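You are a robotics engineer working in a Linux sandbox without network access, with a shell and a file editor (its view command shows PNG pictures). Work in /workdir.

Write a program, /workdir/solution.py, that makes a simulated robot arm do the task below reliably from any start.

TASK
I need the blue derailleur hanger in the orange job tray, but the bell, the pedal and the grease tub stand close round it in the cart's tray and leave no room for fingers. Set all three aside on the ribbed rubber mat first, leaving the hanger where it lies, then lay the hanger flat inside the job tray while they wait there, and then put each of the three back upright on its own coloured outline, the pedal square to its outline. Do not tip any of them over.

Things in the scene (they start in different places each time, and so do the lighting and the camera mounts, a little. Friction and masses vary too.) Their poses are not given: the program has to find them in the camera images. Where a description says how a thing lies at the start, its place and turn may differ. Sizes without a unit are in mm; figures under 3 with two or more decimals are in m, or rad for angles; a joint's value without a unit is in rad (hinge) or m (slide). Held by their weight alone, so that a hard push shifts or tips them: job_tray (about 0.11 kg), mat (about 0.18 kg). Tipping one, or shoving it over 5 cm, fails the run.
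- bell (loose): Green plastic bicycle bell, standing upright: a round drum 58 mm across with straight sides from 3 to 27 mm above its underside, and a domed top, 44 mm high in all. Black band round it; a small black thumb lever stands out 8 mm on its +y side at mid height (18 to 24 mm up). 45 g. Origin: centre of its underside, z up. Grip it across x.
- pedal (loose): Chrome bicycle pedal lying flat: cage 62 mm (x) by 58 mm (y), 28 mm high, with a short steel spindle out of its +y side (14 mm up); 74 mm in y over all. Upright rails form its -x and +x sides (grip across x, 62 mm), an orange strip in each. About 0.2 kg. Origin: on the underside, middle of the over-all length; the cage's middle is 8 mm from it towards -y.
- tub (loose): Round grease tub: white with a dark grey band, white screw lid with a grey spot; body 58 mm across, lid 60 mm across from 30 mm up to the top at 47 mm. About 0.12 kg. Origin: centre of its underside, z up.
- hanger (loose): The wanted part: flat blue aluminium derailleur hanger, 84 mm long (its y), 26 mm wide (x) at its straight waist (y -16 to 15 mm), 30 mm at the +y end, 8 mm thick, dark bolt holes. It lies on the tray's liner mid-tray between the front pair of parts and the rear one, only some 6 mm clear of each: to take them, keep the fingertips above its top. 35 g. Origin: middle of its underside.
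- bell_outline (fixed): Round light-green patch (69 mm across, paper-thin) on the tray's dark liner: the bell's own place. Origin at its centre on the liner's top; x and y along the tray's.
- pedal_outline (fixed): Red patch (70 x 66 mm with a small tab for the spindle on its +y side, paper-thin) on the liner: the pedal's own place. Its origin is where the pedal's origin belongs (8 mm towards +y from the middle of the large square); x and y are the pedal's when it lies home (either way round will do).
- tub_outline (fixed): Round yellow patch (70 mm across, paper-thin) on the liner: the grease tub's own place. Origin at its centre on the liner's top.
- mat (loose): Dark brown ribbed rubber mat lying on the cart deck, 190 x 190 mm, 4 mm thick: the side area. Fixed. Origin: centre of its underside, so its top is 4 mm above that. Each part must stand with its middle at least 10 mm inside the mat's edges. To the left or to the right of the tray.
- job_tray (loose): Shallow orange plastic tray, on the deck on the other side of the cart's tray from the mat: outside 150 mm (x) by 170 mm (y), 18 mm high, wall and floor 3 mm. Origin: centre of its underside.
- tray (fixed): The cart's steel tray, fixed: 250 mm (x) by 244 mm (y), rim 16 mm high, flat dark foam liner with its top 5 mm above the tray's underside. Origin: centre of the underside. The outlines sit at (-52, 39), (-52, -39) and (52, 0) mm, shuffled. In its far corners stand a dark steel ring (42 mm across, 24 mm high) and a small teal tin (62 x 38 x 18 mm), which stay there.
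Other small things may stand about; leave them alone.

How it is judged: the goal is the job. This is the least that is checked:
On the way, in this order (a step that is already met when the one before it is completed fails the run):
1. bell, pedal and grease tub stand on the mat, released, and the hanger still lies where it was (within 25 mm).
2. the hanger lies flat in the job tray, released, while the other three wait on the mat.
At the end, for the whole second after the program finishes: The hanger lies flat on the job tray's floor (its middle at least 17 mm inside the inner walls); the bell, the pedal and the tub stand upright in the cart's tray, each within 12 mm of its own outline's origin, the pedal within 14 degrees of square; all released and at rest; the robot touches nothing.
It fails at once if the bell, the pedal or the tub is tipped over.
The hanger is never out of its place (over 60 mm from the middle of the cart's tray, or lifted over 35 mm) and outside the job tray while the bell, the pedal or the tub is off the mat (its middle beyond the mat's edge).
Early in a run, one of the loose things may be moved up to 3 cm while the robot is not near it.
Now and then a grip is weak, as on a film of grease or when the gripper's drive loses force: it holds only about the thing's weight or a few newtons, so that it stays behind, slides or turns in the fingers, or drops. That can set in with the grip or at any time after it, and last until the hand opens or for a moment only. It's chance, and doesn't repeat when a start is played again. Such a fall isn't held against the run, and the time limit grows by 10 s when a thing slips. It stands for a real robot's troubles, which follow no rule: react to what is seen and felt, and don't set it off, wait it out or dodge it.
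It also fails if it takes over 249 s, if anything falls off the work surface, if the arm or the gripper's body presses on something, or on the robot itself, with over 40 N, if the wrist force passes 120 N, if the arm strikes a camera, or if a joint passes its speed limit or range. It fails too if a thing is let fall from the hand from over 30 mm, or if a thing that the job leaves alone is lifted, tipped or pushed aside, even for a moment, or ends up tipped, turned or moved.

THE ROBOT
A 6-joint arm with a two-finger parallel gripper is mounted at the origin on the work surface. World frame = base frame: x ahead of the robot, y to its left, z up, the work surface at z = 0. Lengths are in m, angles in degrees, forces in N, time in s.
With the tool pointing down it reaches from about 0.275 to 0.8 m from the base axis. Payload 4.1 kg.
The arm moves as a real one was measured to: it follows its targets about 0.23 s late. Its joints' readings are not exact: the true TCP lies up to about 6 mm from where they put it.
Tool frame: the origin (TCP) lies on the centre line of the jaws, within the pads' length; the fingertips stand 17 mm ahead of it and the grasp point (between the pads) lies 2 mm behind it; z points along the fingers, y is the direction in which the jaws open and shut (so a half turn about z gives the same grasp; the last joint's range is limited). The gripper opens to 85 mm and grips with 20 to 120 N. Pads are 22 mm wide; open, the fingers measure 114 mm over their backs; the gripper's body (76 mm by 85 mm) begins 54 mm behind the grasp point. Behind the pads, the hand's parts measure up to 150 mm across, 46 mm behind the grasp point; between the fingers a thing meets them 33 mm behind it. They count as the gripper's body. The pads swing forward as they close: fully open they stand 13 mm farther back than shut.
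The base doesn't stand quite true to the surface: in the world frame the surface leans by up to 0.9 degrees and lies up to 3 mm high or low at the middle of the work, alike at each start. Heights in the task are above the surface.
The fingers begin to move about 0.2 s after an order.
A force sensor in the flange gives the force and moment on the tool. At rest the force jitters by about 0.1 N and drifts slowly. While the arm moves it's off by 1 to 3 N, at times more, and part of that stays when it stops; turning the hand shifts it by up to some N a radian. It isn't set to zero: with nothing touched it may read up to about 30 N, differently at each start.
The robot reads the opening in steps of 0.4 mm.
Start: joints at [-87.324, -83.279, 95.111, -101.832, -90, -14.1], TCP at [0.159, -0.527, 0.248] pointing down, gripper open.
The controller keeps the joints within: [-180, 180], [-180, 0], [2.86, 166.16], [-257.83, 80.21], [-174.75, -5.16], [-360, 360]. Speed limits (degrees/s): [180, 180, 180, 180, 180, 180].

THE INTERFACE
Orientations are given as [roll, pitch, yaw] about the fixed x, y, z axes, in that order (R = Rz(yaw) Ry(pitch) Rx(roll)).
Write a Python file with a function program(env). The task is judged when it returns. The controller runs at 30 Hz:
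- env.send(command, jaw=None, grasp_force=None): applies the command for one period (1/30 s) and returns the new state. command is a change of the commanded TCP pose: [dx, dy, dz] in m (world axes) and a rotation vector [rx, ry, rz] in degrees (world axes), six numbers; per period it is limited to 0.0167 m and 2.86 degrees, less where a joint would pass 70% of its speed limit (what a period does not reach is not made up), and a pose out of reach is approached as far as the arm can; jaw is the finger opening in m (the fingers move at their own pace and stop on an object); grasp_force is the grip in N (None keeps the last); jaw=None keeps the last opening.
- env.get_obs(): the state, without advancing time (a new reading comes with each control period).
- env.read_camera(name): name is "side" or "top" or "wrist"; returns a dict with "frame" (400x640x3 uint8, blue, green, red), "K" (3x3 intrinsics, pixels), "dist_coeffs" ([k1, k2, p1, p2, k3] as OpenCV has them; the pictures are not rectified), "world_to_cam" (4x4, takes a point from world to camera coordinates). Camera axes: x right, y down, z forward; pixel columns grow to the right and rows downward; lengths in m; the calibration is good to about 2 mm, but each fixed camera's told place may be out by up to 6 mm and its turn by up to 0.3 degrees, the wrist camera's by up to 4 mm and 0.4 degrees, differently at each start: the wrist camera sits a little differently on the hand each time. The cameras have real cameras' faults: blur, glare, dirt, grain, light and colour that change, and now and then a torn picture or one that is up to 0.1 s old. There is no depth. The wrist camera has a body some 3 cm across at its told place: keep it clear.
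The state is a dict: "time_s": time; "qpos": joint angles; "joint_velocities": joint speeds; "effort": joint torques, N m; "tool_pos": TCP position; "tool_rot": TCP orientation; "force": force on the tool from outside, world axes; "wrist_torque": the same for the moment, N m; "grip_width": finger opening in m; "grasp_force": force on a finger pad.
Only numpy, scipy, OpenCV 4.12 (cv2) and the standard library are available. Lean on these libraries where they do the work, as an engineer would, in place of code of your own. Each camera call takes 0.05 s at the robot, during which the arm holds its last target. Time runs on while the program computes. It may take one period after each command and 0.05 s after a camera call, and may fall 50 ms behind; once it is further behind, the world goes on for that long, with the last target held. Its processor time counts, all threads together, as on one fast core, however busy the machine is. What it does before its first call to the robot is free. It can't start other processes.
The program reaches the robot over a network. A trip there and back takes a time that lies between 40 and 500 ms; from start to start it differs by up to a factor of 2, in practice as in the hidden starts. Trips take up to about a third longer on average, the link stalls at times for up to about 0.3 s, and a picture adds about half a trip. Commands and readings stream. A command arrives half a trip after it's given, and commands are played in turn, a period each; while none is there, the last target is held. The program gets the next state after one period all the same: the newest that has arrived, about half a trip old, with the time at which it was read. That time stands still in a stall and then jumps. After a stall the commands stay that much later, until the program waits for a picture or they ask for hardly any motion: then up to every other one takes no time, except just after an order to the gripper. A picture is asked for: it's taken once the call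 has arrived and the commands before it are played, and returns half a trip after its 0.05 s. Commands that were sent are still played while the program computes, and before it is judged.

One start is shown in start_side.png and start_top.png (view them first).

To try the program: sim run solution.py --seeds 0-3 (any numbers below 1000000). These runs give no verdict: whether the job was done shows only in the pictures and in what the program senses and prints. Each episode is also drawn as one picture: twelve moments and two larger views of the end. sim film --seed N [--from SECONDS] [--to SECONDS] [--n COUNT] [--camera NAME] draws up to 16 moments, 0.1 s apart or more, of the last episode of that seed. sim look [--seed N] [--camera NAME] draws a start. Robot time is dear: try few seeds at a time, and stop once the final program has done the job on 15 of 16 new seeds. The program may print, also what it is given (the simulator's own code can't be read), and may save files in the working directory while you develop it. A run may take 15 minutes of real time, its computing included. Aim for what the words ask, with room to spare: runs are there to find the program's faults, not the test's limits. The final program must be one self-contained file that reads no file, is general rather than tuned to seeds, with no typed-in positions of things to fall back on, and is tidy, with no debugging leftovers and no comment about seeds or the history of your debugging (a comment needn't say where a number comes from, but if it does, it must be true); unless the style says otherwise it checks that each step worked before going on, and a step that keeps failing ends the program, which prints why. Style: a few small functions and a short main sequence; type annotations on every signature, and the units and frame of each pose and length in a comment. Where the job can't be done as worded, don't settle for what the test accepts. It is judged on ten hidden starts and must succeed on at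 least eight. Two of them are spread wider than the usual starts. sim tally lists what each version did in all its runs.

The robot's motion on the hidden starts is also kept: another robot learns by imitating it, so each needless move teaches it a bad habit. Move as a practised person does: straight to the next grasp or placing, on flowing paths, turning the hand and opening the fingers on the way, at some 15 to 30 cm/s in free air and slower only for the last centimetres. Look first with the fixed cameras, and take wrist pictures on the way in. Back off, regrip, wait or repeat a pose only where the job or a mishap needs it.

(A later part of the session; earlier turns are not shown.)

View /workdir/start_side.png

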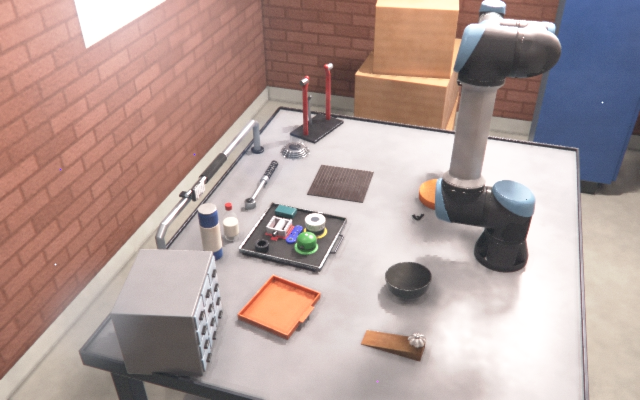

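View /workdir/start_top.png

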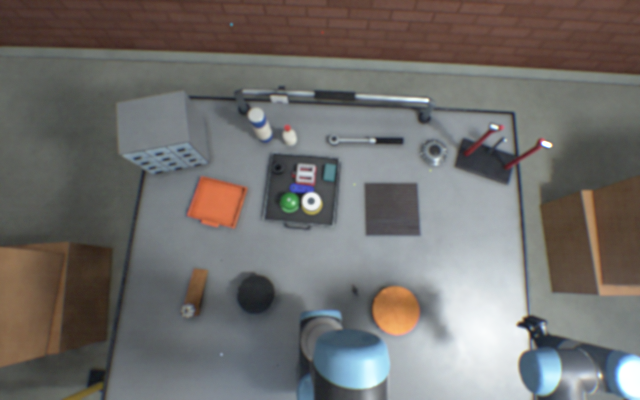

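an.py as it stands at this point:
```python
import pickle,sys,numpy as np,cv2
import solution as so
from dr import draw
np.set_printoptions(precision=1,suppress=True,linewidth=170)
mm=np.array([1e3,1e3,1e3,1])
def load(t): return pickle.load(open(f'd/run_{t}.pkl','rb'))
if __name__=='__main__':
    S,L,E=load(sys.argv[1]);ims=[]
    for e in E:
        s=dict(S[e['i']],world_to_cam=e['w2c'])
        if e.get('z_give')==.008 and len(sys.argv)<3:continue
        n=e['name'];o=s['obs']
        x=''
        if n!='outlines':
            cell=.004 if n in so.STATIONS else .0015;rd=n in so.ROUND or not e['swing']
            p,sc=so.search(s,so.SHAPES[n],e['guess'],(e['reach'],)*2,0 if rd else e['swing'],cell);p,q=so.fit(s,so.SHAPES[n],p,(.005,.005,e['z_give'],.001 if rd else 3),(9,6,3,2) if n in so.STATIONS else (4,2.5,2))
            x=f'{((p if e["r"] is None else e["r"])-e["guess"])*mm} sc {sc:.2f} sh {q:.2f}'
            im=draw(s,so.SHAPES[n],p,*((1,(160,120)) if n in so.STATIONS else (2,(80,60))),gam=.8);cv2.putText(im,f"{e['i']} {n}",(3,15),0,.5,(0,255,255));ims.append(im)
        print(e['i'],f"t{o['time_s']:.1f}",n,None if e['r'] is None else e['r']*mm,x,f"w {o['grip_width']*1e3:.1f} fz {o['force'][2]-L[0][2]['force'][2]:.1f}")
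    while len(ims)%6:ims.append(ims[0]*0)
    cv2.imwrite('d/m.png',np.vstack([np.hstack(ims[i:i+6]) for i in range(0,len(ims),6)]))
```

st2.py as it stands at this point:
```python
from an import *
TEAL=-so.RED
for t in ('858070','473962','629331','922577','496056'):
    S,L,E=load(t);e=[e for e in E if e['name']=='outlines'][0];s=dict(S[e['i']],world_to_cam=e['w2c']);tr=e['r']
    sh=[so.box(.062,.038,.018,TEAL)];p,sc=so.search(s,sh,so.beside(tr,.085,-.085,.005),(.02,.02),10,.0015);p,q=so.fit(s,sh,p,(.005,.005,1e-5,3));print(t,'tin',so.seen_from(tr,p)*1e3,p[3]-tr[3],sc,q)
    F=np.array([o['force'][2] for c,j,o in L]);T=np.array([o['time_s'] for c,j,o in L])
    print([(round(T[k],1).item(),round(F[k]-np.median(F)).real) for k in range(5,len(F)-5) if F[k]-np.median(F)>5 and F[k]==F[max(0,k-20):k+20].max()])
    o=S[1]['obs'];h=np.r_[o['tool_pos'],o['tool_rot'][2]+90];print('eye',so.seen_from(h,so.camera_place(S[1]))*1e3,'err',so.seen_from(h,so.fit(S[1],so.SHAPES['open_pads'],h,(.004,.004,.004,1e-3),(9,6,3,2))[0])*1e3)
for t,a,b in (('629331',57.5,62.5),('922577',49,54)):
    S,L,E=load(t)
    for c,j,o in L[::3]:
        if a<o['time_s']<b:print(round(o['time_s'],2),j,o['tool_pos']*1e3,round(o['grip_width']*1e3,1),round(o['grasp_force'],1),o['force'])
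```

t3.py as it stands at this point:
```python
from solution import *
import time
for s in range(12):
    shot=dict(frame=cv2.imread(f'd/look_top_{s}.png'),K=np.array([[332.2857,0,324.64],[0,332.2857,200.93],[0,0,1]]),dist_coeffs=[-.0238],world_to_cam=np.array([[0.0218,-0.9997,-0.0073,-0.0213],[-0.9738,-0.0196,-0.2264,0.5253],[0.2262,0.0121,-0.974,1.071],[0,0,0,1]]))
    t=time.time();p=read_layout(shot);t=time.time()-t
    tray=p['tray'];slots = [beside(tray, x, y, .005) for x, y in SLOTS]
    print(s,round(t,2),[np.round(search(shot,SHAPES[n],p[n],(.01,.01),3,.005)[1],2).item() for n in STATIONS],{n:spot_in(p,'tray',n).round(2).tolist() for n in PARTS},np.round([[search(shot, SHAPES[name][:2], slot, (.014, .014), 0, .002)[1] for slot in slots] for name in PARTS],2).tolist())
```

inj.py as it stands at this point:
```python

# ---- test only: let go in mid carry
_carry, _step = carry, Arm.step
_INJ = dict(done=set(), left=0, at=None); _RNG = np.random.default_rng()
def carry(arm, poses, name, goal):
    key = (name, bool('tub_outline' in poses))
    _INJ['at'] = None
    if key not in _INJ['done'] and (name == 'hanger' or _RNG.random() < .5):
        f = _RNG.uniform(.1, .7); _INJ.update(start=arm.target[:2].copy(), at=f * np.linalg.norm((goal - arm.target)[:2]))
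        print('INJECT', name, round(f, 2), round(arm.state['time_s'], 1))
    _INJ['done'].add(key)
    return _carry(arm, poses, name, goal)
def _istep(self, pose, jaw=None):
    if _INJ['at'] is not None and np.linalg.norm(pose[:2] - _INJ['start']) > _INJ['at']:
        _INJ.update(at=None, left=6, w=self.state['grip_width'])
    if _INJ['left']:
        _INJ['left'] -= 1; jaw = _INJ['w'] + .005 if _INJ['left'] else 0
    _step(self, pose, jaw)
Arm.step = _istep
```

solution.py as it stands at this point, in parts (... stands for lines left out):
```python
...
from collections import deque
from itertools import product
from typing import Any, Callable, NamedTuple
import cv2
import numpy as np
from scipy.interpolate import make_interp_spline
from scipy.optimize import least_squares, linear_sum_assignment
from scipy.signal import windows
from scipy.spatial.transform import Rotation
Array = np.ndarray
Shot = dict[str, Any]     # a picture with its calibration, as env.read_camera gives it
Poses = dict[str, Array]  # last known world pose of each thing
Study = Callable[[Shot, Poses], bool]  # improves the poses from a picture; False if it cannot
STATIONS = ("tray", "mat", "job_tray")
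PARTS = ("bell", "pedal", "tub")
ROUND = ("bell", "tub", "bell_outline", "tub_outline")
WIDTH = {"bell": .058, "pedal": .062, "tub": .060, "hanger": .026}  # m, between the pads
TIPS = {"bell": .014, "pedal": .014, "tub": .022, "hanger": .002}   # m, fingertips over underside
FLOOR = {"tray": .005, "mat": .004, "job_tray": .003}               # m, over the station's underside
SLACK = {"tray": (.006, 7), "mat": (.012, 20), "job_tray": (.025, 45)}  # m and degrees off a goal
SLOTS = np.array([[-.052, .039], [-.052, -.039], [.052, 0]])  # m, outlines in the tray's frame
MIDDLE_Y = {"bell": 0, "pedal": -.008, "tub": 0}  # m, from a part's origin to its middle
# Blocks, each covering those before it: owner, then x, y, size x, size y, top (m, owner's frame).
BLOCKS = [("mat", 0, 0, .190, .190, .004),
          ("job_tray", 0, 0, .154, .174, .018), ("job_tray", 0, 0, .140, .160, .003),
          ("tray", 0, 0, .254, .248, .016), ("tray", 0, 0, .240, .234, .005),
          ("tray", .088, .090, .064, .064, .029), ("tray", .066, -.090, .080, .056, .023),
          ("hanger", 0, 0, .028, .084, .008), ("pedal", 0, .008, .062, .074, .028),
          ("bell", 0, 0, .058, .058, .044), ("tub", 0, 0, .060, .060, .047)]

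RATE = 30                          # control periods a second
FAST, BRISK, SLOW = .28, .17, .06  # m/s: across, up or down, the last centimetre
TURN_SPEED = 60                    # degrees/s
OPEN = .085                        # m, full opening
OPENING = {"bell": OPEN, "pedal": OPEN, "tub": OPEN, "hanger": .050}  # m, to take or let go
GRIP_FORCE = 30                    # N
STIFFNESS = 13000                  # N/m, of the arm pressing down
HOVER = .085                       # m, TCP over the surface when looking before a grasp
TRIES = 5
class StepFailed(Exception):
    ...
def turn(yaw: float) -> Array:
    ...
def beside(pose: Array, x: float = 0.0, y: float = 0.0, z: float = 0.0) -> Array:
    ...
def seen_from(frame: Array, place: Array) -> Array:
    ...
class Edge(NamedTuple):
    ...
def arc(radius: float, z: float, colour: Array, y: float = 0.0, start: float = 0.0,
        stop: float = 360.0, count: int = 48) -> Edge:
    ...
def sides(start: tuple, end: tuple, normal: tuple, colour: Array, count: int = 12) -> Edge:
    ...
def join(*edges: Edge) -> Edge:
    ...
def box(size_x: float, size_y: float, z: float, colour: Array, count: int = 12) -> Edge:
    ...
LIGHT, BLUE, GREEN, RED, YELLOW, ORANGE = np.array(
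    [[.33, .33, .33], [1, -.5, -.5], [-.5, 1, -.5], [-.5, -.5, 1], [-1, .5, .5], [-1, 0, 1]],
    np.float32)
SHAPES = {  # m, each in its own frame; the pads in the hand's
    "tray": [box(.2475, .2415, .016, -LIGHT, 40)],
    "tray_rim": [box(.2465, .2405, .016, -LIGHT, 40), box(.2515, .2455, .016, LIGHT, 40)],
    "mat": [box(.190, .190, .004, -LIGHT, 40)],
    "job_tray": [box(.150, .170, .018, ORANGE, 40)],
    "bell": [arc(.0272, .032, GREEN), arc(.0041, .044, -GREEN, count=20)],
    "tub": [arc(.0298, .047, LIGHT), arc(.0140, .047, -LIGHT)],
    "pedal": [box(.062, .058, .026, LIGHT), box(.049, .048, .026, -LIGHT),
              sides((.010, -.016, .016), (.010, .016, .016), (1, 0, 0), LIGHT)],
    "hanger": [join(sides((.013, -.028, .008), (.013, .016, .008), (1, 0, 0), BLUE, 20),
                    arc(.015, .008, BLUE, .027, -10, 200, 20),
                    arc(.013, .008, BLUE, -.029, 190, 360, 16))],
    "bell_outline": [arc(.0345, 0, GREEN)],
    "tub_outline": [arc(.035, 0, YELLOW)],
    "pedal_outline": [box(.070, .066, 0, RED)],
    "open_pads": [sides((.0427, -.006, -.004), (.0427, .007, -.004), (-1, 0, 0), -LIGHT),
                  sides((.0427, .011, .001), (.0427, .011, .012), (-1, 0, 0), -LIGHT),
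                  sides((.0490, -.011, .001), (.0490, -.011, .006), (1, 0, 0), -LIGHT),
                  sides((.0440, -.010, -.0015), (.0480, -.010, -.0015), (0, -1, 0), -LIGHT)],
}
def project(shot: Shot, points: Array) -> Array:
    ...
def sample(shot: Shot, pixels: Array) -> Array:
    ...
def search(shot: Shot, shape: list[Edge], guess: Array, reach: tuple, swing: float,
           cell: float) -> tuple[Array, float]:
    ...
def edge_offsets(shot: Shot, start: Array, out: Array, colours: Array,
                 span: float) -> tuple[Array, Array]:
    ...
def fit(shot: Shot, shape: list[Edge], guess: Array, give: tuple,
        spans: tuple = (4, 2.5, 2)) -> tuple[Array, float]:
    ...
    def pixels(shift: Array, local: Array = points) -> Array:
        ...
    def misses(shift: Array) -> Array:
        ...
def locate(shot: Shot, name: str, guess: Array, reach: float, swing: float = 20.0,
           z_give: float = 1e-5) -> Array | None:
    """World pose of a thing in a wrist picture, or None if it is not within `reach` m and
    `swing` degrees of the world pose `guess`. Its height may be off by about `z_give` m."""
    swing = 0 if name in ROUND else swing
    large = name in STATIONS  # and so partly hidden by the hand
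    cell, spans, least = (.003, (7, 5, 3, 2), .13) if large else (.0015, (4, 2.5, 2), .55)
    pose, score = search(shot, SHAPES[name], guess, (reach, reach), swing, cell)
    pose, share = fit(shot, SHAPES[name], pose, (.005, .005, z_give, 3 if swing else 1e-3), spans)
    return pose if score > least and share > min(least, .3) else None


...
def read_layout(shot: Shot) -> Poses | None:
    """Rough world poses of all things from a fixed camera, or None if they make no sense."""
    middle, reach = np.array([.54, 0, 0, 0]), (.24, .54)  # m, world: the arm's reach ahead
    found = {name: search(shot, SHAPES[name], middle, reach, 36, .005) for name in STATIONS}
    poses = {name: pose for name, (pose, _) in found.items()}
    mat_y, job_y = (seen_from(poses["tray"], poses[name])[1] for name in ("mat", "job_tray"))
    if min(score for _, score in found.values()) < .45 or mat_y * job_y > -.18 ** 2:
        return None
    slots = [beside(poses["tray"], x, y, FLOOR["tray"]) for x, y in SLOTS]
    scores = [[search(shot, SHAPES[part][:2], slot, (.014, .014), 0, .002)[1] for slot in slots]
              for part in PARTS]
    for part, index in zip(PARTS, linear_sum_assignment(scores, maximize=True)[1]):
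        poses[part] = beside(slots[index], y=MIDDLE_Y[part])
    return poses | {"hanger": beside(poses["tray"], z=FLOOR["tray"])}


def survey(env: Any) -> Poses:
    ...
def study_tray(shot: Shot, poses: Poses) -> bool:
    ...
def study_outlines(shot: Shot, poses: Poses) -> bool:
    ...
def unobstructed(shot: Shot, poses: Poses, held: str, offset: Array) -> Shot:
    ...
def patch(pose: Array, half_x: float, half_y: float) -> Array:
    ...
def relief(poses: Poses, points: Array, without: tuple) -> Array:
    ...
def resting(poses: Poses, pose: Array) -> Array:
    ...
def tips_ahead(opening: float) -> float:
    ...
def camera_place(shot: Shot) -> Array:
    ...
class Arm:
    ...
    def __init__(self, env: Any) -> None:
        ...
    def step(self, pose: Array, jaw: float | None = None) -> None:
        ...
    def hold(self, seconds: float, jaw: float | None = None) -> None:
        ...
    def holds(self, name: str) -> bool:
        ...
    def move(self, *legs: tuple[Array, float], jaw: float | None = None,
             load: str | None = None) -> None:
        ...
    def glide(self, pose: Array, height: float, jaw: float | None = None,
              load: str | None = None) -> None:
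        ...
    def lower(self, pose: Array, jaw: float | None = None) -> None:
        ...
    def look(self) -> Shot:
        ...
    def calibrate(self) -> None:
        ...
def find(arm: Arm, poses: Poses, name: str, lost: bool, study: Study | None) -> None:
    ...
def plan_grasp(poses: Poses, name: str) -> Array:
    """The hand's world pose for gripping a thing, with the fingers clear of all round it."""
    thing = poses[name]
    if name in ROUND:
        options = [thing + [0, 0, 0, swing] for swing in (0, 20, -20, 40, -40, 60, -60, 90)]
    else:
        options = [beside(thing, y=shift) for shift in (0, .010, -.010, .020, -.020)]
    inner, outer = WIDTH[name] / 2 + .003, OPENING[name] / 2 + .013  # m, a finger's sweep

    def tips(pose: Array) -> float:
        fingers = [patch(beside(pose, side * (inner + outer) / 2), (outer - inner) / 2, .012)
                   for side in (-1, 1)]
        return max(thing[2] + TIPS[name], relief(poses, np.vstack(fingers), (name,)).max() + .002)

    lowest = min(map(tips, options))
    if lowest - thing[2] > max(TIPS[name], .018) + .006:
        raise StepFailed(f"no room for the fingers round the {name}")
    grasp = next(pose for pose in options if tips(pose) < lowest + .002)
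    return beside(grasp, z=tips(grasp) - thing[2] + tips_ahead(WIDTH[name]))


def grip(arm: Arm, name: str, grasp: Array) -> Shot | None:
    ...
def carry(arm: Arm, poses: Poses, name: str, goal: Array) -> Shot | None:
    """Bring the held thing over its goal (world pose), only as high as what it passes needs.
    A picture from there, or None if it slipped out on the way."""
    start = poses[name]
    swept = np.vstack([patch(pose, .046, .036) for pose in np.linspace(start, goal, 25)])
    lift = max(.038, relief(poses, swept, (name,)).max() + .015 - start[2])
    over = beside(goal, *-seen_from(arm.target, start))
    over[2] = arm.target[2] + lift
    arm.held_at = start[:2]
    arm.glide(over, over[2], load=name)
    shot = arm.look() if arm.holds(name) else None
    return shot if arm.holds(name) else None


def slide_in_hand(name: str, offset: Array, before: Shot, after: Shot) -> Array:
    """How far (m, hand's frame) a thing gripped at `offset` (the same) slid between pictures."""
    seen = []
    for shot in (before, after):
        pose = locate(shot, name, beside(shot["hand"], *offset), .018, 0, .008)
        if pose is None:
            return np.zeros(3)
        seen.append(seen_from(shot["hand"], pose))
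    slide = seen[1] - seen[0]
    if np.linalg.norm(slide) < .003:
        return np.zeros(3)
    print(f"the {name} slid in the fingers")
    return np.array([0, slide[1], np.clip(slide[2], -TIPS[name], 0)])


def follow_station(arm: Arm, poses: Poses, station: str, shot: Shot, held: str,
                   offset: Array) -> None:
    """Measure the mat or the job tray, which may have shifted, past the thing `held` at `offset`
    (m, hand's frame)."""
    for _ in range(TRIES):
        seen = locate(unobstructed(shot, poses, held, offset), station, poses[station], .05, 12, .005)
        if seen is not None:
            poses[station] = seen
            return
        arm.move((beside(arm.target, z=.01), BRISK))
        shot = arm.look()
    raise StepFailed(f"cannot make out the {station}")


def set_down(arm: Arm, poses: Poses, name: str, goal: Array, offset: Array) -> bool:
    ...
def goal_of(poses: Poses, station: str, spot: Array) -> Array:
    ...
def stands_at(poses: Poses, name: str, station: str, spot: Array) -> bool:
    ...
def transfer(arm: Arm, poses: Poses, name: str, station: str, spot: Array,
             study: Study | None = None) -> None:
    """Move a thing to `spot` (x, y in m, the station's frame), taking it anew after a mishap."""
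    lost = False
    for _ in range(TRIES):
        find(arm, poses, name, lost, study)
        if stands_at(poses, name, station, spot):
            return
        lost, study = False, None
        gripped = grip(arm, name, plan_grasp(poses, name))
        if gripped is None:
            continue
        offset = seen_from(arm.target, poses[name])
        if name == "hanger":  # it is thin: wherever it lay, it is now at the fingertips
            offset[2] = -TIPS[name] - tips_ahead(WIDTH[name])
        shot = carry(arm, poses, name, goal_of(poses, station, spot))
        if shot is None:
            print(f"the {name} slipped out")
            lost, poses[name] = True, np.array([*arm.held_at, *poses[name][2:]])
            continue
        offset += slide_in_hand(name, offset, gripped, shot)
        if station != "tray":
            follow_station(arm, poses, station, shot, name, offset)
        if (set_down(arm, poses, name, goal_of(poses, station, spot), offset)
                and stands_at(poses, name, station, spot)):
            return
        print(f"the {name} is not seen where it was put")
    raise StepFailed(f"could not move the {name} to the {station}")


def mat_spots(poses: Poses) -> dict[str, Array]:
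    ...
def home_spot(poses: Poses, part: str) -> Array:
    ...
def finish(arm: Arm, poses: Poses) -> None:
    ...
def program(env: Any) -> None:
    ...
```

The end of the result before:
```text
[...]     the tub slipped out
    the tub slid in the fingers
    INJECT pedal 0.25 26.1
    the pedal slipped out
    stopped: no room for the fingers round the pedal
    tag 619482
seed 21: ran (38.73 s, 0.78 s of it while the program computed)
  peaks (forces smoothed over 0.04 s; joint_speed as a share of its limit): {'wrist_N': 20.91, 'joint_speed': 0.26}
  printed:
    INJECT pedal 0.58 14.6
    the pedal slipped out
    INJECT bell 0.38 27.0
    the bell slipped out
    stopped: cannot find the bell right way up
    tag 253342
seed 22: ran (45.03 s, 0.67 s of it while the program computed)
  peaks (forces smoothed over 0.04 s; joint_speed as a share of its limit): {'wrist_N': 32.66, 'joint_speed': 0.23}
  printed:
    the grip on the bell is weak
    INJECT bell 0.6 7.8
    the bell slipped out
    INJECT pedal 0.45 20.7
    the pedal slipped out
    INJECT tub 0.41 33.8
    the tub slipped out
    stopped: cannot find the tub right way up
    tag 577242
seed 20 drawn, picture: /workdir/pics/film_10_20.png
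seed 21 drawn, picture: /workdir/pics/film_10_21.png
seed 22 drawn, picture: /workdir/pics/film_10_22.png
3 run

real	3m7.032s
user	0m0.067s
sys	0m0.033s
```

```bash
cd /workdir; cat > dl.py <<'E'
from an import *
ims=[]
for t in sys.argv[1:]:
    S,L,E=load(t);seen=set()
    for e in E:
        if e.get('reach',0)>.08 and len([i for i in seen if i>e['i']-3])<2:
            seen.add(e['i']);s=dict(S[e['i']],world_to_cam=e['w2c']);n=e['name'];im=(255*(s['frame']/255)**.7).astype(np.uint8)
            p,sc=so.search(s,so.SHAPES[n],e['guess'],(e['reach'],)*2,0 if n in so.ROUND else 90,.0015);p,q=so.fit(s,so.SHAPES[n],p,(.005,.005,1e-5,3))
            print(t,e['i'],round(s['obs']['time_s'],1),n,e['guess']*mm,p*mm,round(sc,2),round(q,2),e['r'] is not None)
            for q in so.project(s,so.join(*so.SHAPES[n]).points@so.turn(p[3]).T+p[:3]).round().astype(int)[::2]:cv2.circle(im,tuple(q.tolist()),1,(255,0,255),-1)
            im=cv2.resize(im[20:320,150:490],None,fx=1.4,fy=1.4);cv2.putText(im,f"{t} {e['i']}",(3,15),0,.5,(0,255,255));ims.append(im)
while len(ims)%4:ims.append(ims[0]*0)
cv2.imwrite('d/m.png',np.vstack([np.hstack(ims[i:i+4]) for i in range(0,len(ims),4)]))
E
python3 dl.py 619482 253342 577242
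```

View /workdir/d/m.png

```text
619482 4 8.9 tub [498.9 165.3   6.    0.1] [490.  134.7   6.    0.1] 0.99 1.0 True
619482 14 29.6 pedal [607.2  14.8   7.    1.5] [603.3 -14.7   7.   -0.1] 0.76 0.62 True
253342 8 17.8 pedal [425.3 129.7   3.1  -6.1] [427.5 119.5   3.1 -17.5] 0.9 0.88 True
253342 14 30.6 bell [544.5 112.1   2.   -5.6] [526.  146.5   2.   -5.6] 0.32 0.32 False
253342 15 31.5 bell [544.5 112.1   2.   -5.6] [526.3 146.4   2.   -5.6] 0.32 0.32 False
253342 17 34.0 bell [544.5 112.1   2.   -5.6] [526.3 146.5   2.   -5.6] 0.39 0.35 False
253342 18 35.2 bell [544.5 112.1   2.   -5.6] [526.  146.2   2.   -5.6] 0.42 0.35 False
253342 20 37.2 bell [544.5 112.1   2.   -5.6] [526.4 146.5   2.   -5.6] 0.44 0.37 False
577242 5 11.0 bell [ 522.5 -298.     6.9    2.4] [ 533.6 -262.     6.9    2.5] 0.89 0.81 True
577242 11 23.9 pedal [ 514.7 -166.7    0.8    2.3] [ 509.1 -114.     0.8    5. ] 0.73 0.57 True
577242 17 36.9 tub [ 623.2 -186.2    0.9    2.4] [ 641.  -207.6    0.9    2.4] 0.43 0.29 False
577242 18 37.9 tub [ 623.2 -186.2    0.9    2.4] [ 641.  -207.4    0.9    2.4] 0.43 0.36 False
577242 20 40.3 tub [ 623.2 -186.2    0.9    2.4] [637.9 -53.6   0.9   2.4] 0.48 0.5 False
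577242 21 41.6 tub [ 623.2 -186.2    0.9    2.4] [637.8 -49.8   0.9   2.4] 0.48 0.5 False
577242 23 43.5 tub [ 623.2 -186.2    0.9    2.4] [637.9 -49.5   0.9   2.4] 0.48 0.5 False
```

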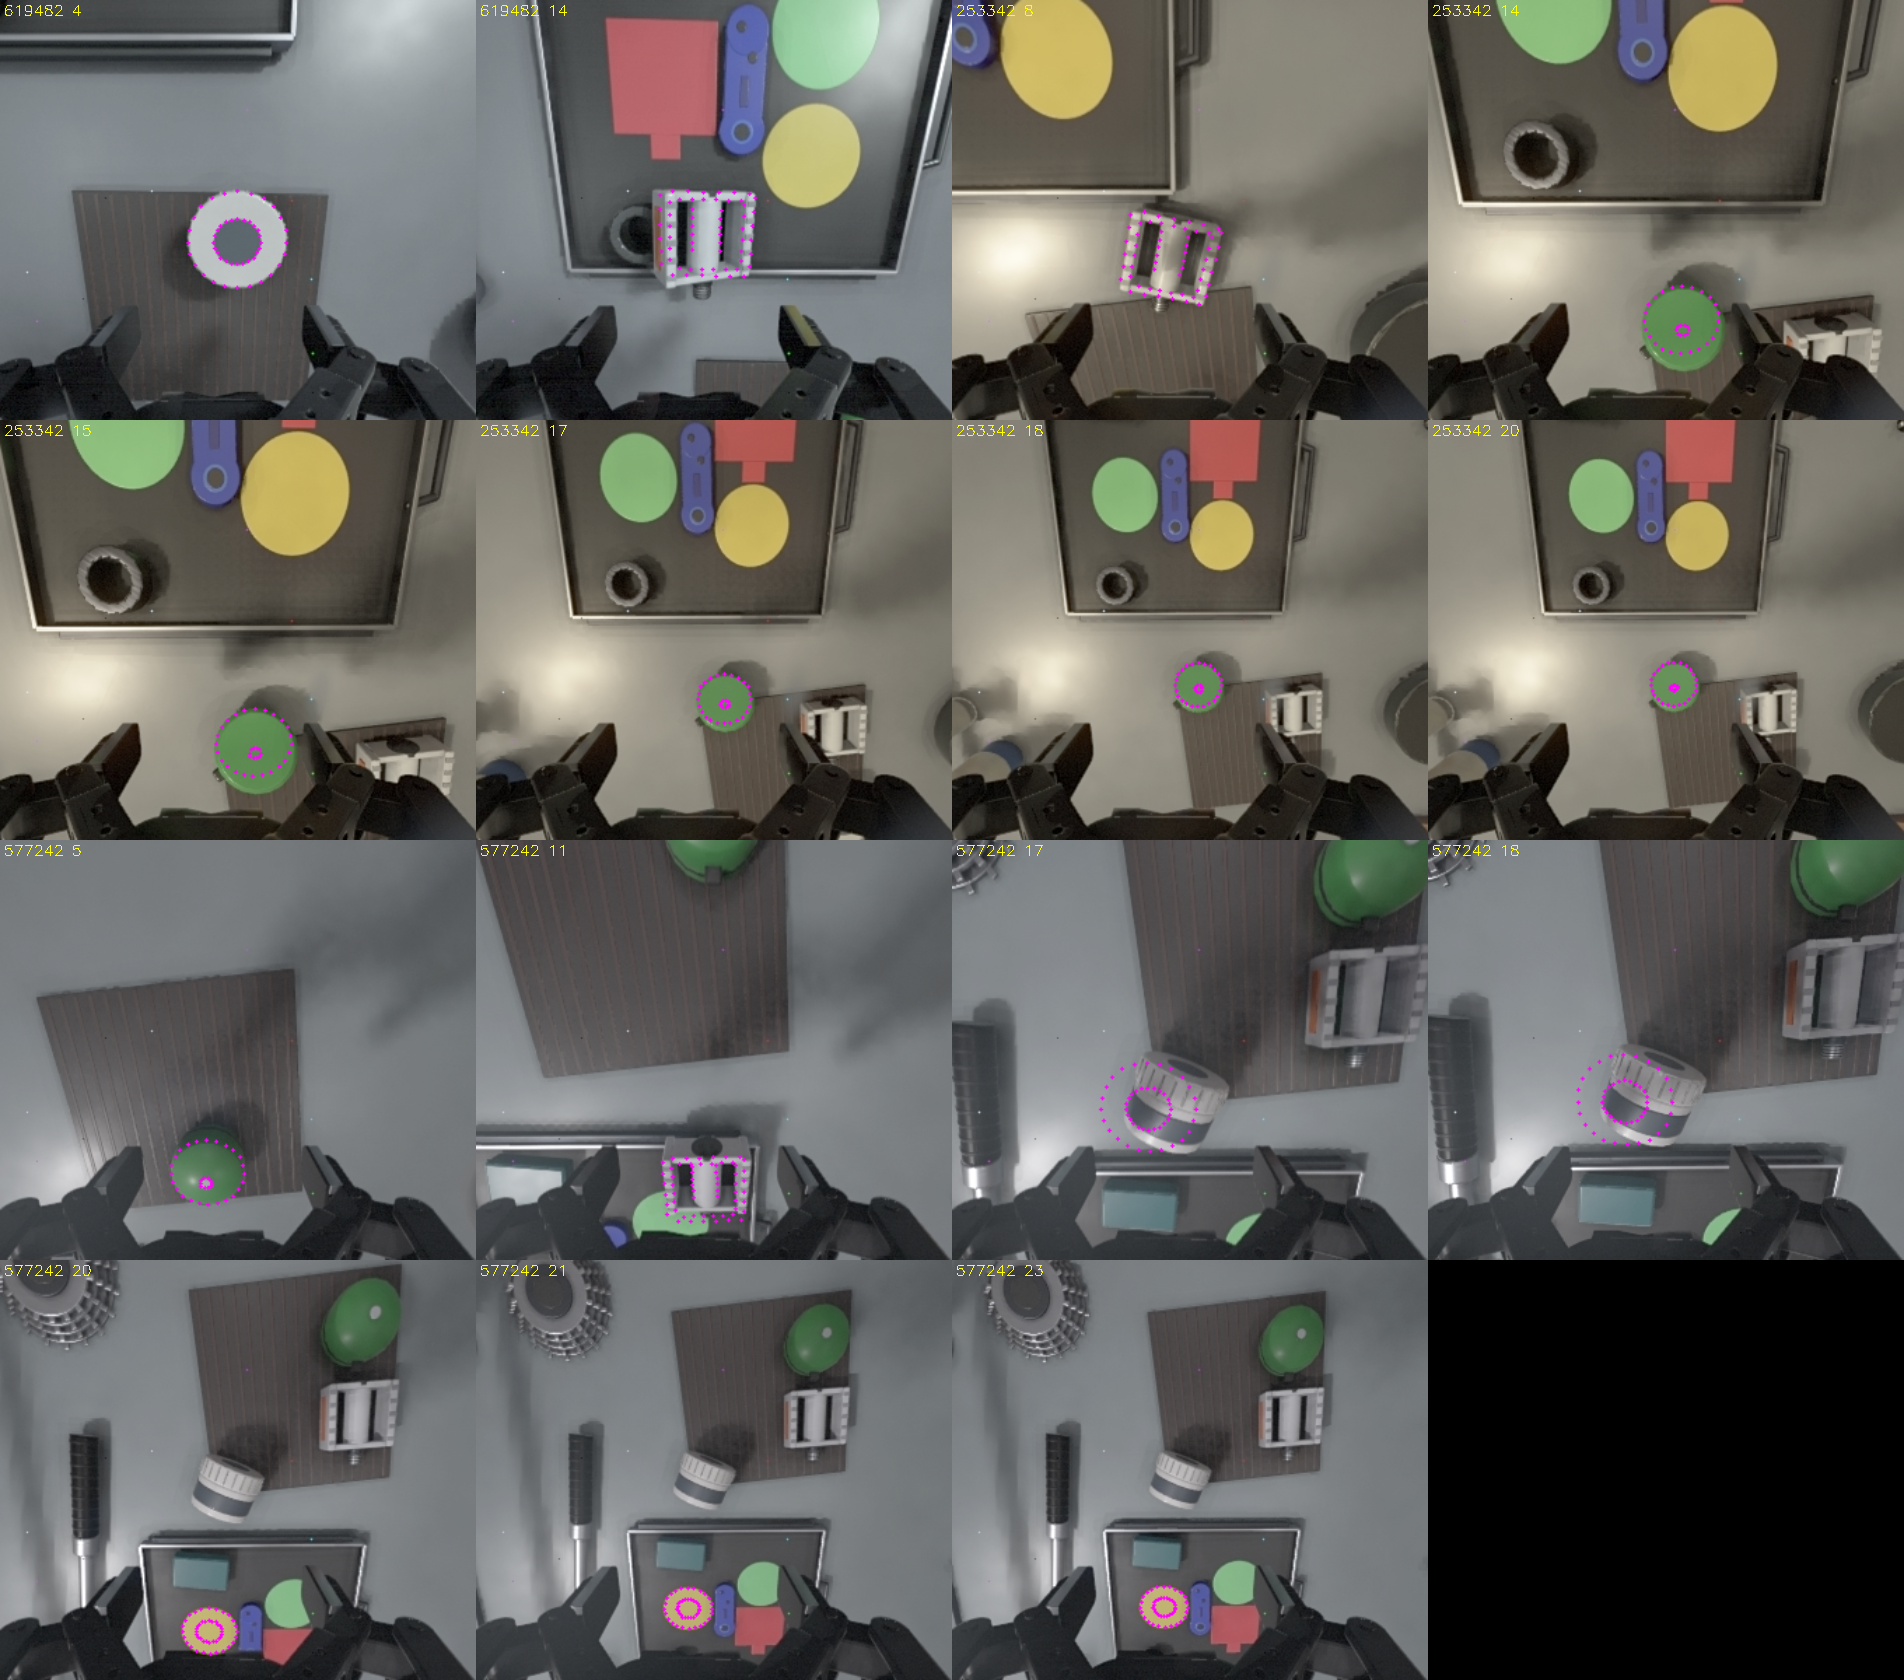

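```bash
cd /workdir; python3 an.py 619482 x | head -14; python3 - <<'E'
s=open('solution.py').read()
def rep(a,b):
    global s
    assert s.count(a)==1,(s.count(a),a); s=s.replace(a,b)
rep("lift = max(.038, relief(poses, swept, (name,)).max() + .015 - start[2])","lift = max(.030, relief(poses, swept, (name,)).max() + .013 - start[2])")
rep("(4, 2.5, 2), .55)","(4, 2.5, 2), .57)")
rep("""    if lowest - thing[2] > max(TIPS[name], .018) + .006:
""","""    prop = relief(poses, patch(thing, .025, .025), (name,)).max()  # a fallen thing may lean on it
    if lowest > prop + .024:
""")
open('solution.py','w').write(s)
E
for s in $(seq 100 147); do f=$(sim look --seed $s --camera top | tail -1 | cut -d' ' -f2); cp $f d/look_top_$s.png; done
cat > t3.py <<'E'
from solution import *
ims=[]
for s in range(100,148):
    shot=dict(frame=cv2.imread(f'd/look_top_{s}.png'),K=np.array([[332.2857,0,324.64],[0,332.2857,200.93],[0,0,1]]),dist_coeffs=[-.0238],world_to_cam=np.array([[0.0218,-0.9997,-0.0073,-0.0213],[-0.9738,-0.0196,-0.2264,0.5253],[0.2262,0.0121,-0.974,1.071],[0,0,0,1]]))
    p=read_layout(shot);im=shot['frame'].copy()
    if p:
        slots = [beside(p['tray'], x, y, .005) for x, y in SLOTS]
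        sc=np.array([[search(shot, SHAPES[name][:2], slot, (.014, .014), 0, .002)[1] for slot in slots] for name in PARTS])
        from itertools import permutations
        tot=sorted(sc[[0,1,2],list(q)].sum() for q in permutations(range(3)))
        print(s,[round(search(shot,SHAPES[n],p[n],(.01,.01),3,.005)[1],2) for n in STATIONS],[p[n][[0,1,3]].round(2).tolist() for n in STATIONS],round(tot[-1]-tot[-2],2))
        for n in STATIONS:
            for q in project(shot,join(*SHAPES[n]).points@turn(p[n][3]).T+p[n][:3]).round().astype(int)[::8]:im[q[1],q[0]]=(255,0,255)
    else:print(s,None)
    ims.append(im[110:280,160:490])
cv2.imwrite('d/m.png',np.vstack([np.hstack(ims[i:i+6]) for i in range(0,48,6)]))
E
python3 t3.py
```

View /workdir/d/m.png

```text
2 t3.9 tray [ 582.4 -104.8    1.1    0.2] [2.4 5.2 1.1 0.2] sc 0.83 sh 0.80 w 84.9 fz 0.3
2 t3.9 tub [527.9 -68.7   7.    0.1] [-2.2 -2.6 -0.   0. ] sc 0.97 sh 0.98 w 84.9 fz 0.3
4 t8.9 tub [490.  134.7   6.    0.1] [ -8.9 -30.6   0.    0. ] sc 0.99 sh 1.00 w 84.9 fz 0.1
6 t12.3 tub [490.1 134.2   6.3   0.1] [-0.1 -0.5 -0.1  0. ] sc 0.86 sh 0.67 w 58.9 fz -0.6
6 t12.3 tub [485.2 252.6  46.5   0.1] [-0.3 -1.9  2.6 -0. ] sc 0.86 sh 0.66 w 58.9 fz -0.6
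6 t12.3 mat [518.8 205.1   3.6  -1.3] [-18.3  -9.7   1.6  -1.4] sc 0.73 sh 0.80 w 58.9 fz -0.6
7 t13.9 tub [467.5 253.9   7.6  -1.3] [-0.3  0.8  0.   0. ] sc 0.90 sh 0.73 w 84.9 fz 0.3
8 t16.5 bell [ 526.2 -147.3    7.     0.1] [-3.9 -3.1 -0.   0. ] sc 0.90 sh 0.88 w 84.9 fz 0.6
10 t20.4 bell [ 526.2 -146.7    5.5    0.1] [-0.2  0.7 -2.1 -0. ] sc 0.91 sh 0.78 w 56.5 fz -0.8
10 t20.4 bell [467.8 149.8  43.6  -1.3] [-0.4  0.1 -1.3 -0. ] sc 0.89 sh 0.76 w 56.5 fz -0.8
10 t20.4 mat [517.9 202.9   3.4  -0.8] [-0.8 -2.3 -0.2  0.5] sc 0.67 sh 0.71 w 56.5 fz -0.8
11 t21.9 bell [465.7 157.5   7.4  -0.8] [ 0.4  0.7  0.  -0. ] sc 0.90 sh 0.74 w 84.9 fz 0.4
12 t24.4 pedal [ 632.5 -114.4    7.     1.5] [-1.5 -1.3  0.   1.4] sc 0.90 sh 0.86 w 84.9 fz -0.2
14 t29.6 pedal [603.3 -14.7   7.   -0.1] [ -3.9 -29.5   0.   -1.6] sc 0.76 sh 0.62 w 84.9 fz -0.0
100 [0.95, 0.97, 0.96] [[0.51, 0.06, -2.4], [0.42, 0.36, 6.0], [0.46, -0.26, 7.2]] 0.81
101 [0.94, 0.96, 0.95] [[0.64, 0.12, 0.0], [0.55, -0.18, -6.0], [0.55, 0.44, -7.2]] 0.85
102 [0.89, 0.92, 0.95] [[0.5, 0.08, 2.4], [0.52, -0.22, 3.0], [0.42, 0.38, 10.8]] 0.79
103 [0.92, 0.96, 0.95] [[0.5, -0.08, 9.6], [0.42, 0.22, 15.0], [0.5, -0.38, -3.6]] 0.89
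104 [0.93, 0.97, 0.97] [[0.62, -0.04, -7.2], [0.54, -0.36, -3.0], [0.56, 0.25, -3.6]] 0.7
105 [0.82, 0.93, 0.97] [[0.58, 0.07, 2.4], [0.5, 0.36, 6.0], [0.5, -0.26, 3.6]] 0.8
106 [0.94, 0.94, 0.97] [[0.49, 0.09, 2.4], [0.42, 0.43, 9.0], [0.4, -0.19, -7.2]] 0.82
107 [0.9, 0.97, 0.96] [[0.59, -0.1, 4.8], [0.51, 0.2, 0.0], [0.54, -0.41, 0.0]] 0.85
108 [0.81, 0.96, 0.95] [[0.54, -0.04, 0.0], [0.46, -0.34, 3.0], [0.44, 0.26, -3.6]] 0.73
109 [0.92, 0.97, 0.94] [[0.56, 0.01, 2.4], [0.49, 0.3, 0.0], [0.53, -0.3, 10.8]] 0.65
110 [0.87, 0.85, 0.96] [[0.59, 0.02, 0.0], [0.55, -0.29, -3.0], [0.55, 0.33, 0.0]] 0.82
111 [0.89, 0.96, 0.97] [[0.48, 0.02, 9.6], [0.5, -0.26, 0.0], [0.44, 0.34, 0.0]] 0.81
112 [0.9, 0.93, 0.96] [[0.52, -0.0, -4.8], [0.53, 0.31, 0.0], [0.53, -0.33, 0.0]] 0.83
113 [0.9, 0.97, 0.95] [[0.54, -0.06, -2.4], [0.53, 0.26, 3.0], [0.5, -0.34, -7.2]] 0.85
114 [0.87, 0.94, 0.97] [[0.6, 0.08, 7.2], [0.48, 0.38, 0.0], [0.57, -0.22, 10.8]] 0.81
115 [0.71, 0.89, 0.96] [[0.49, -0.0, 7.2], [0.42, 0.29, 6.0], [0.44, -0.32, 10.8]] 0.6
116 [0.71, 0.74, 0.93] [[0.47, 0.1, 4.8], [0.44, 0.38, 6.0], [0.44, -0.24, 0.0]] 0.45
117 [0.93, 0.97, 0.96] [[0.5, -0.05, 0.0], [0.45, 0.26, 9.0], [0.46, -0.34, 7.2]] 0.81
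118 [0.89, 0.96, 0.89] [[0.48, 0.1, -2.4], [0.4, -0.24, 0.0], [0.36, 0.38, 14.4]] 0.74
119 [0.87, 0.95, 0.94] [[0.59, -0.0, -2.4], [0.52, 0.29, 0.0], [0.51, -0.32, 3.6]] 0.71
120 [0.9, 0.95, 0.96] [[0.58, -0.07, 4.8], [0.56, -0.35, 6.0], [0.48, 0.26, 14.4]] 0.8
121 [0.9, 0.95, 0.96] [[0.5, -0.08, -2.4], [0.46, 0.26, 0.0], [0.4, -0.36, 7.2]] 0.97
122 [0.89, 0.93, 0.97] [[0.59, -0.0, -2.4], [0.5, 0.32, -3.0], [0.55, -0.31, -3.6]] 0.95
123 [0.76, 0.96, 0.93] [[0.58, -0.04, 0.0], [0.49, 0.29, 0.0], [0.5, -0.34, 3.6]] 0.83
124 [0.93, 0.94, 0.96] [[0.55, -0.02, -2.4], [0.44, -0.34, -3.0], [0.54, 0.29, -7.2]] 0.94
125 [0.85, 0.83, 0.95] [[0.47, -0.08, -4.8], [0.45, 0.22, -3.0], [0.38, -0.38, 3.6]] 0.82
126 [0.91, 0.96, 0.95] [[0.5, -0.02, 7.2], [0.52, -0.35, -3.0], [0.47, 0.26, 0.0]] 0.84
127 [0.81, 0.93, 0.96] [[0.49, -0.02, 2.4], [0.45, -0.3, 3.0], [0.48, 0.31, 3.6]] 0.9
128 [0.92, 0.96, 0.96] [[0.53, -0.08, 4.8], [0.52, -0.38, 6.0], [0.43, 0.24, -3.6]] 0.87
129 [0.93, 0.96, 0.96] [[0.58, -0.08, 4.8], [0.53, -0.38, 0.0], [0.57, 0.23, 3.6]] 0.69
130 [0.9, 0.94, 0.96] [[0.46, 0.02, -7.2], [0.48, 0.34, 0.0], [0.37, -0.26, -14.4]] 0.72
131 [0.96, 0.97, 0.95] [[0.54, 0.04, -2.4], [0.5, 0.34, 0.0], [0.49, -0.28, -7.2]] 0.77
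132 [0.84, 0.96, 0.89] [[0.51, 0.08, 9.6], [0.52, -0.24, 9.0], [0.49, 0.36, 0.0]] 0.6
133 [0.94, 0.98, 0.96] [[0.64, 0.07, 2.4], [0.55, -0.24, 9.0], [0.54, 0.38, 0.0]] 0.77
134 [0.87, 0.93, 0.95] [[0.6, 0.04, 12.0], [0.56, -0.27, 3.0], [0.46, 0.32, 7.2]] 0.77
135 [0.92, 0.96, 0.97] [[0.56, -0.02, 7.2], [0.52, 0.3, -6.0], [0.53, -0.32, -7.2]] 0.79
136 [0.89, 0.97, 0.95] [[0.53, -0.06, -2.4], [0.55, -0.34, 0.0], [0.49, 0.28, 14.4]] 0.95
137 [0.84, 0.94, 0.97] [[0.56, -0.08, 2.4], [0.49, 0.24, 0.0], [0.48, -0.38, 3.6]] 0.84
138 [0.89, 0.97, 0.96] [[0.57, 0.0, 7.2], [0.55, -0.32, 3.0], [0.53, 0.3, 10.8]] 0.79
139 [0.87, 0.96, 0.95] [[0.47, 0.07, -4.8], [0.41, 0.37, 9.0], [0.45, -0.24, 14.4]] 0.82
140 [0.85, 0.95, 0.96] [[0.63, 0.1, -2.4], [0.56, 0.4, 6.0], [0.59, -0.22, 0.0]] 0.84
141 [0.9, 0.97, 0.95] [[0.58, -0.06, -4.8], [0.54, -0.4, -3.0], [0.5, 0.22, 3.6]] 0.8
142 [0.95, 0.97, 0.96] [[0.49, 0.06, 7.2], [0.5, -0.24, 0.0], [0.43, 0.39, 3.6]] 0.69
143 [0.95, 0.96, 0.95] [[0.49, 0.1, -2.4], [0.44, -0.23, 0.0], [0.45, 0.38, -14.4]] 0.69
144 [0.83, 0.94, 0.95] [[0.57, 0.0, 0.0], [0.55, -0.28, 9.0], [0.5, 0.34, 0.0]] 0.77
145 [0.9, 0.97, 0.95] [[0.65, -0.0, -4.8], [0.62, -0.31, 0.0], [0.62, 0.31, -10.8]] 0.71
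146 [0.88, 0.96, 0.94] [[0.56, -0.12, -7.2], [0.49, -0.43, -9.0], [0.48, 0.18, -3.6]] 0.9
147 [0.9, 0.87, 0.97] [[0.54, -0.08, 7.2], [0.5, -0.4, 6.0], [0.42, 0.21, 7.2]] 0.79
```

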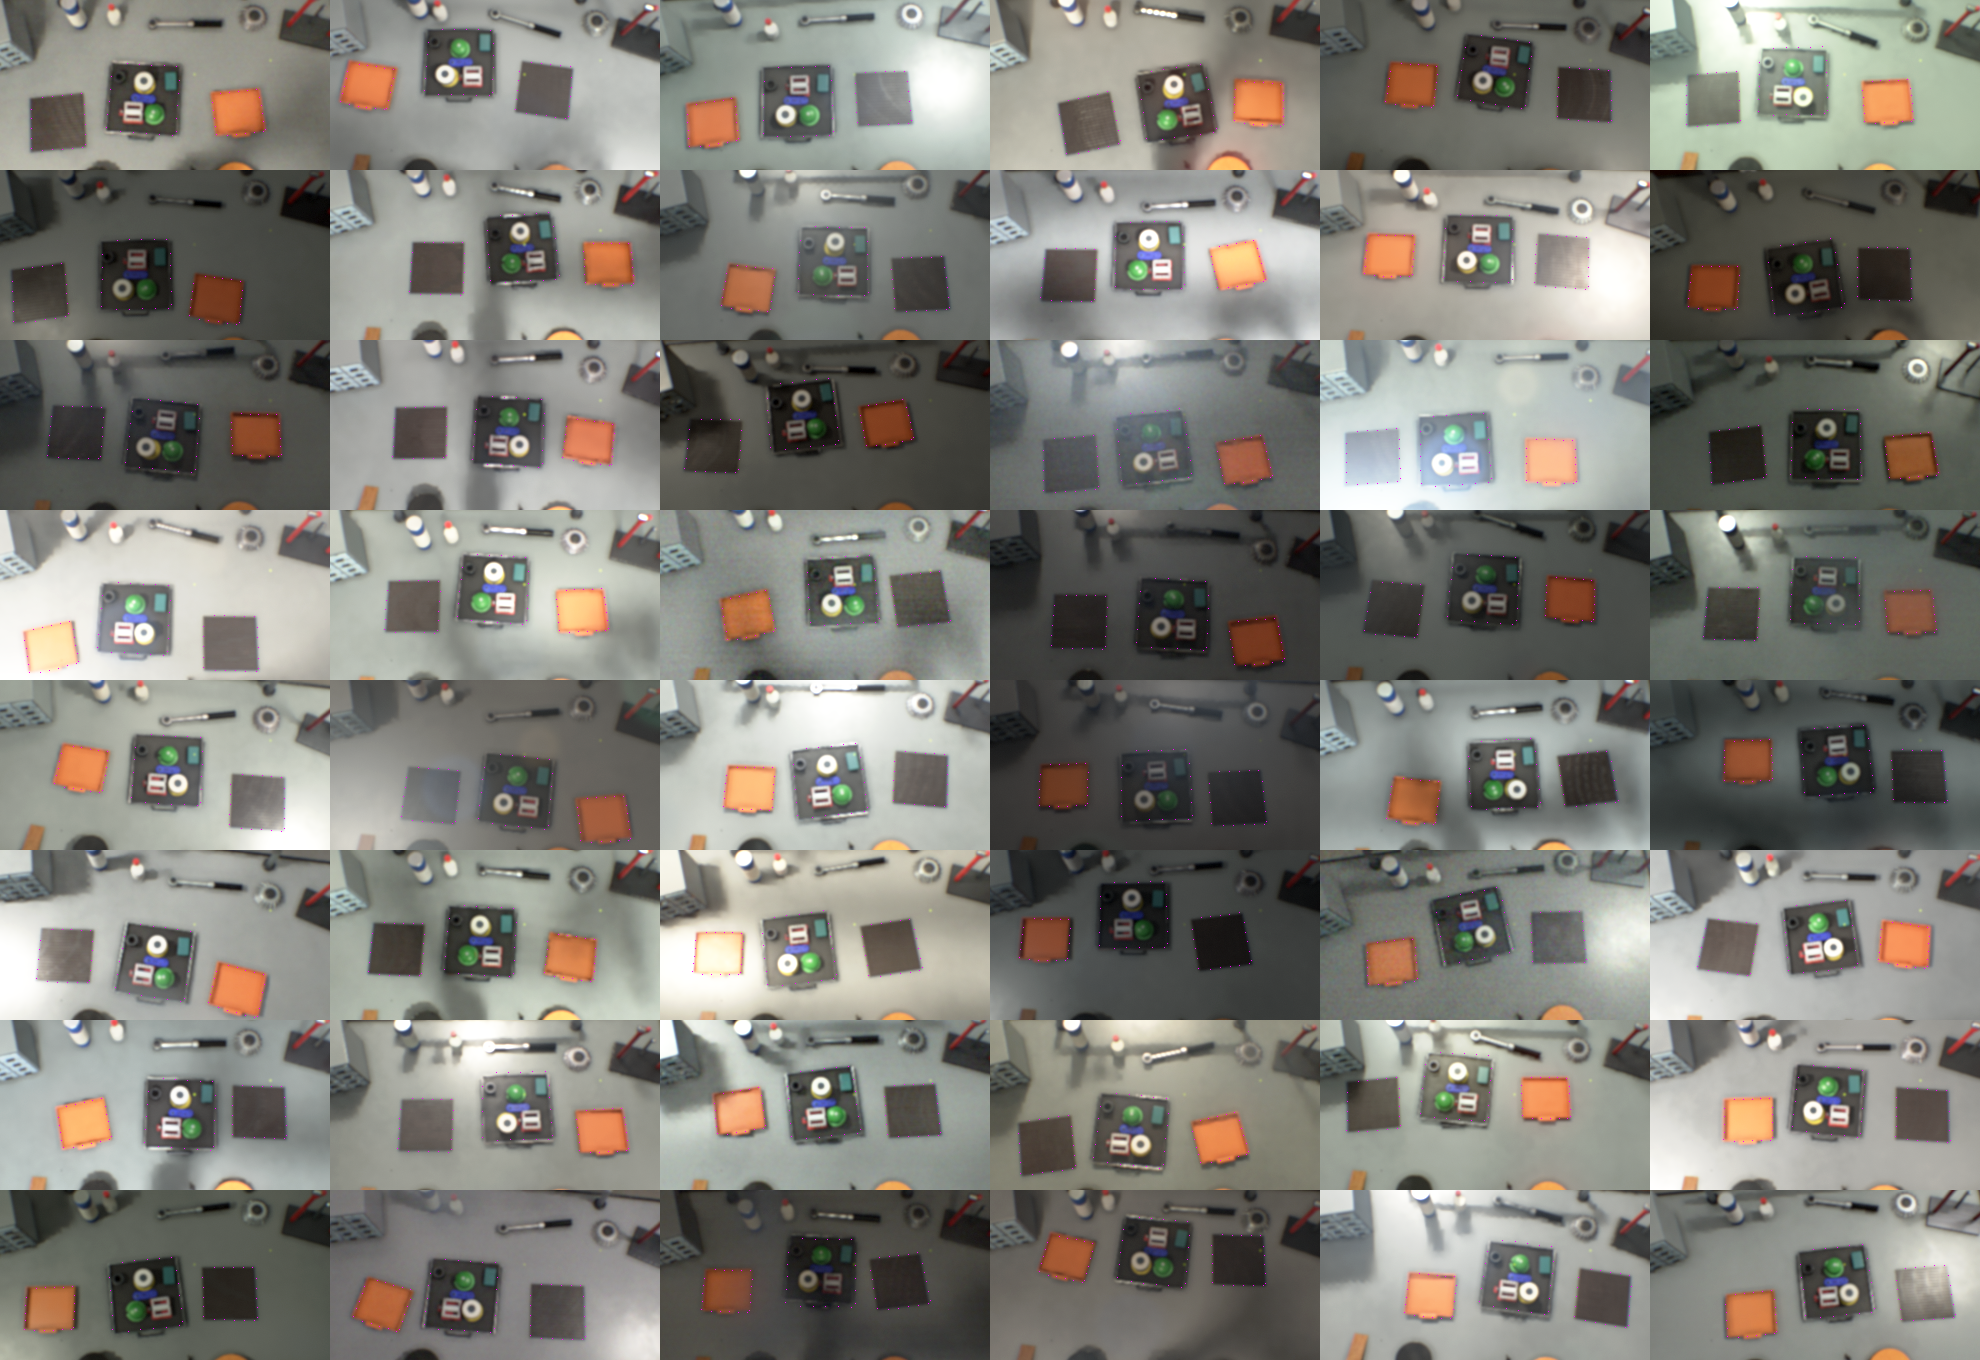

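```bash
cd /workdir; cat > st2.py <<'E'
from an import *
for t in ('858070','473962','629331','922577','496056'):
    S,L,E=load(t);tr=[e for e in E if e['name']=='outlines'][0]['r'];e=[e for e in E if e['name']=='tray'][0]
    e=E[-1] if t!='496056' else E[-4];s=dict(S[e['i']],world_to_cam=e['w2c'])
    sh=[so.arc(.021,.024,so.LIGHT),so.arc(.014,.024,-so.LIGHT)];p,sc=so.search(s,sh,so.beside(tr,.075,.085,.005),(.025,.025),0,.0015);print(t,'ring',so.seen_from(tr,p)*1e3,sc)
E
python3 st2.py; python3 - <<'E'
s=open('solution.py').read()
def rep(a,b):
    global s
    assert s.count(a)==1,(s.count(a),a); s=s.replace(a,b)
a=s.index("def slide_in_hand");b=s.index("def follow_station")
s=s[:a]+'''def sag(name: str, offset: Array, before: Shot, after: Shot) -> float:
    """How far (m) a thing gripped at `offset` (m, hand's frame) slid down between two pictures."""
    heights = []
    for shot in (before, after):
        pose = locate(shot, name, beside(shot["hand"], *offset), .018, 0, .008)
        if pose is None:
            return 0.0
        heights.append(pose[2] - shot["hand"][2])
    slid = min(heights[0] - heights[1], TIPS[name])
    return slid if slid > .003 else 0.0


'''+s[b:]
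rep("        offset += slide_in_hand(name, offset, gripped, shot)\n","""        if slid := sag(name, offset, gripped, shot):
            print(f"the {name} slid {1000 * slid:.0f} mm in the fingers")
            offset[2] -= slid
""")
rep("np.array([.54, 0, 0, 0]), (.24, .54)","np.array([.54, 0, 0, 0]), (.26, .56)")
rep('("tray", .088, .090, .064, .064, .029)','("tray", .076, .088, .060, .058, .029)')
open('solution.py','w').write(s)
E
sed -i "s/(name == 'hanger' or _RNG.random() < .5)/(name == 'hanger' or key[1] and _RNG.random() < .6)/" inj.py
cat solution.py wrap.py inj.py > dev.py; time sim run dev.py --seeds 116,125,145
```

```text
858070 ring [66.8 92.   5. ] 0.5560230016708374
473962 ring [61.6 87.5  5. ] 0.5109182000160217
629331 ring [62.6 88.2  5. ] 0.5587775111198425
922577 ring [ 89.4 108.9   5. ] 0.36643338203430176
496056 ring [90.  86.1  5. ] 0.23148897290229797
seed 116: ran (94.29 s, 1.01 s of it while the program computed)
  peaks (forces smoothed over 0.04 s; joint_speed as a share of its limit): {'wrist_N': 71.49, 'joint_speed': 0.28}
  printed:
    the grip on the pedal is weak
    INJECT hanger 0.17 33.0
    the hanger slipped out
    INJECT bell 0.47 48.0
    the bell slipped out
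    INJECT pedal 0.25 62.2
    the pedal slipped out
    the pedal is not seen where it was put
    INJECT tub 0.1 82.0
    the tub slipped out
    the bell stands 1.1 mm from the middle of its outline
    the pedal stands 0.5 mm from the middle of its outline
    the tub stands 2.4 mm from the middle of its outline
    tag 604382
seed 125: ran (84.75 s, 1.1 s of it while the program computed)
  peaks (forces smoothed over 0.04 s; joint_speed as a share of its limit): {'wrist_N': 49.1, 'joint_speed': 0.28}
  printed:
    INJECT hanger 0.33 30.9
    the hanger slipped out
    INJECT bell 0.22 45.7
    the bell slipped out
    INJECT pedal 0.54 59.0
    the pedal slipped out
    INJECT tub 0.3 72.6
    the tub slipped out
    the bell stands 1.4 mm from the middle of its outline
    the pedal stands 0.9 mm from the middle of its outline
    the tub stands 1.1 mm from the middle of its outline
    tag 461331
seed 145: ran (98.28 s, 2.48 s of it while the program computed)
  peaks (forces smoothed over 0.04 s; joint_speed as a share of its limit): {'wrist_N': 20.24, 'joint_speed': 0.23}
  printed:
    the bell is not seen where it was put
    INJECT hanger 0.39 39.3
    the hanger slipped out
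    INJECT pedal 0.58 55.0
    the pedal slipped out
    the tub slid 5 mm in the fingers
    the bell stands 1.5 mm from the middle of its outline
    the pedal stands 1.7 mm from the middle of its outline
    the tub stands 2.3 mm from the middle of its outline
    tag 624385
seed 116 drawn, picture: /workdir/pics/film_13_116.png
seed 125 drawn, picture: /workdir/pics/film_13_125.png
seed 145 drawn, picture: /workdir/pics/film_13_145.png
3 run

real	5m51.070s
user	0m0.064s
sys	0m0.028s
```

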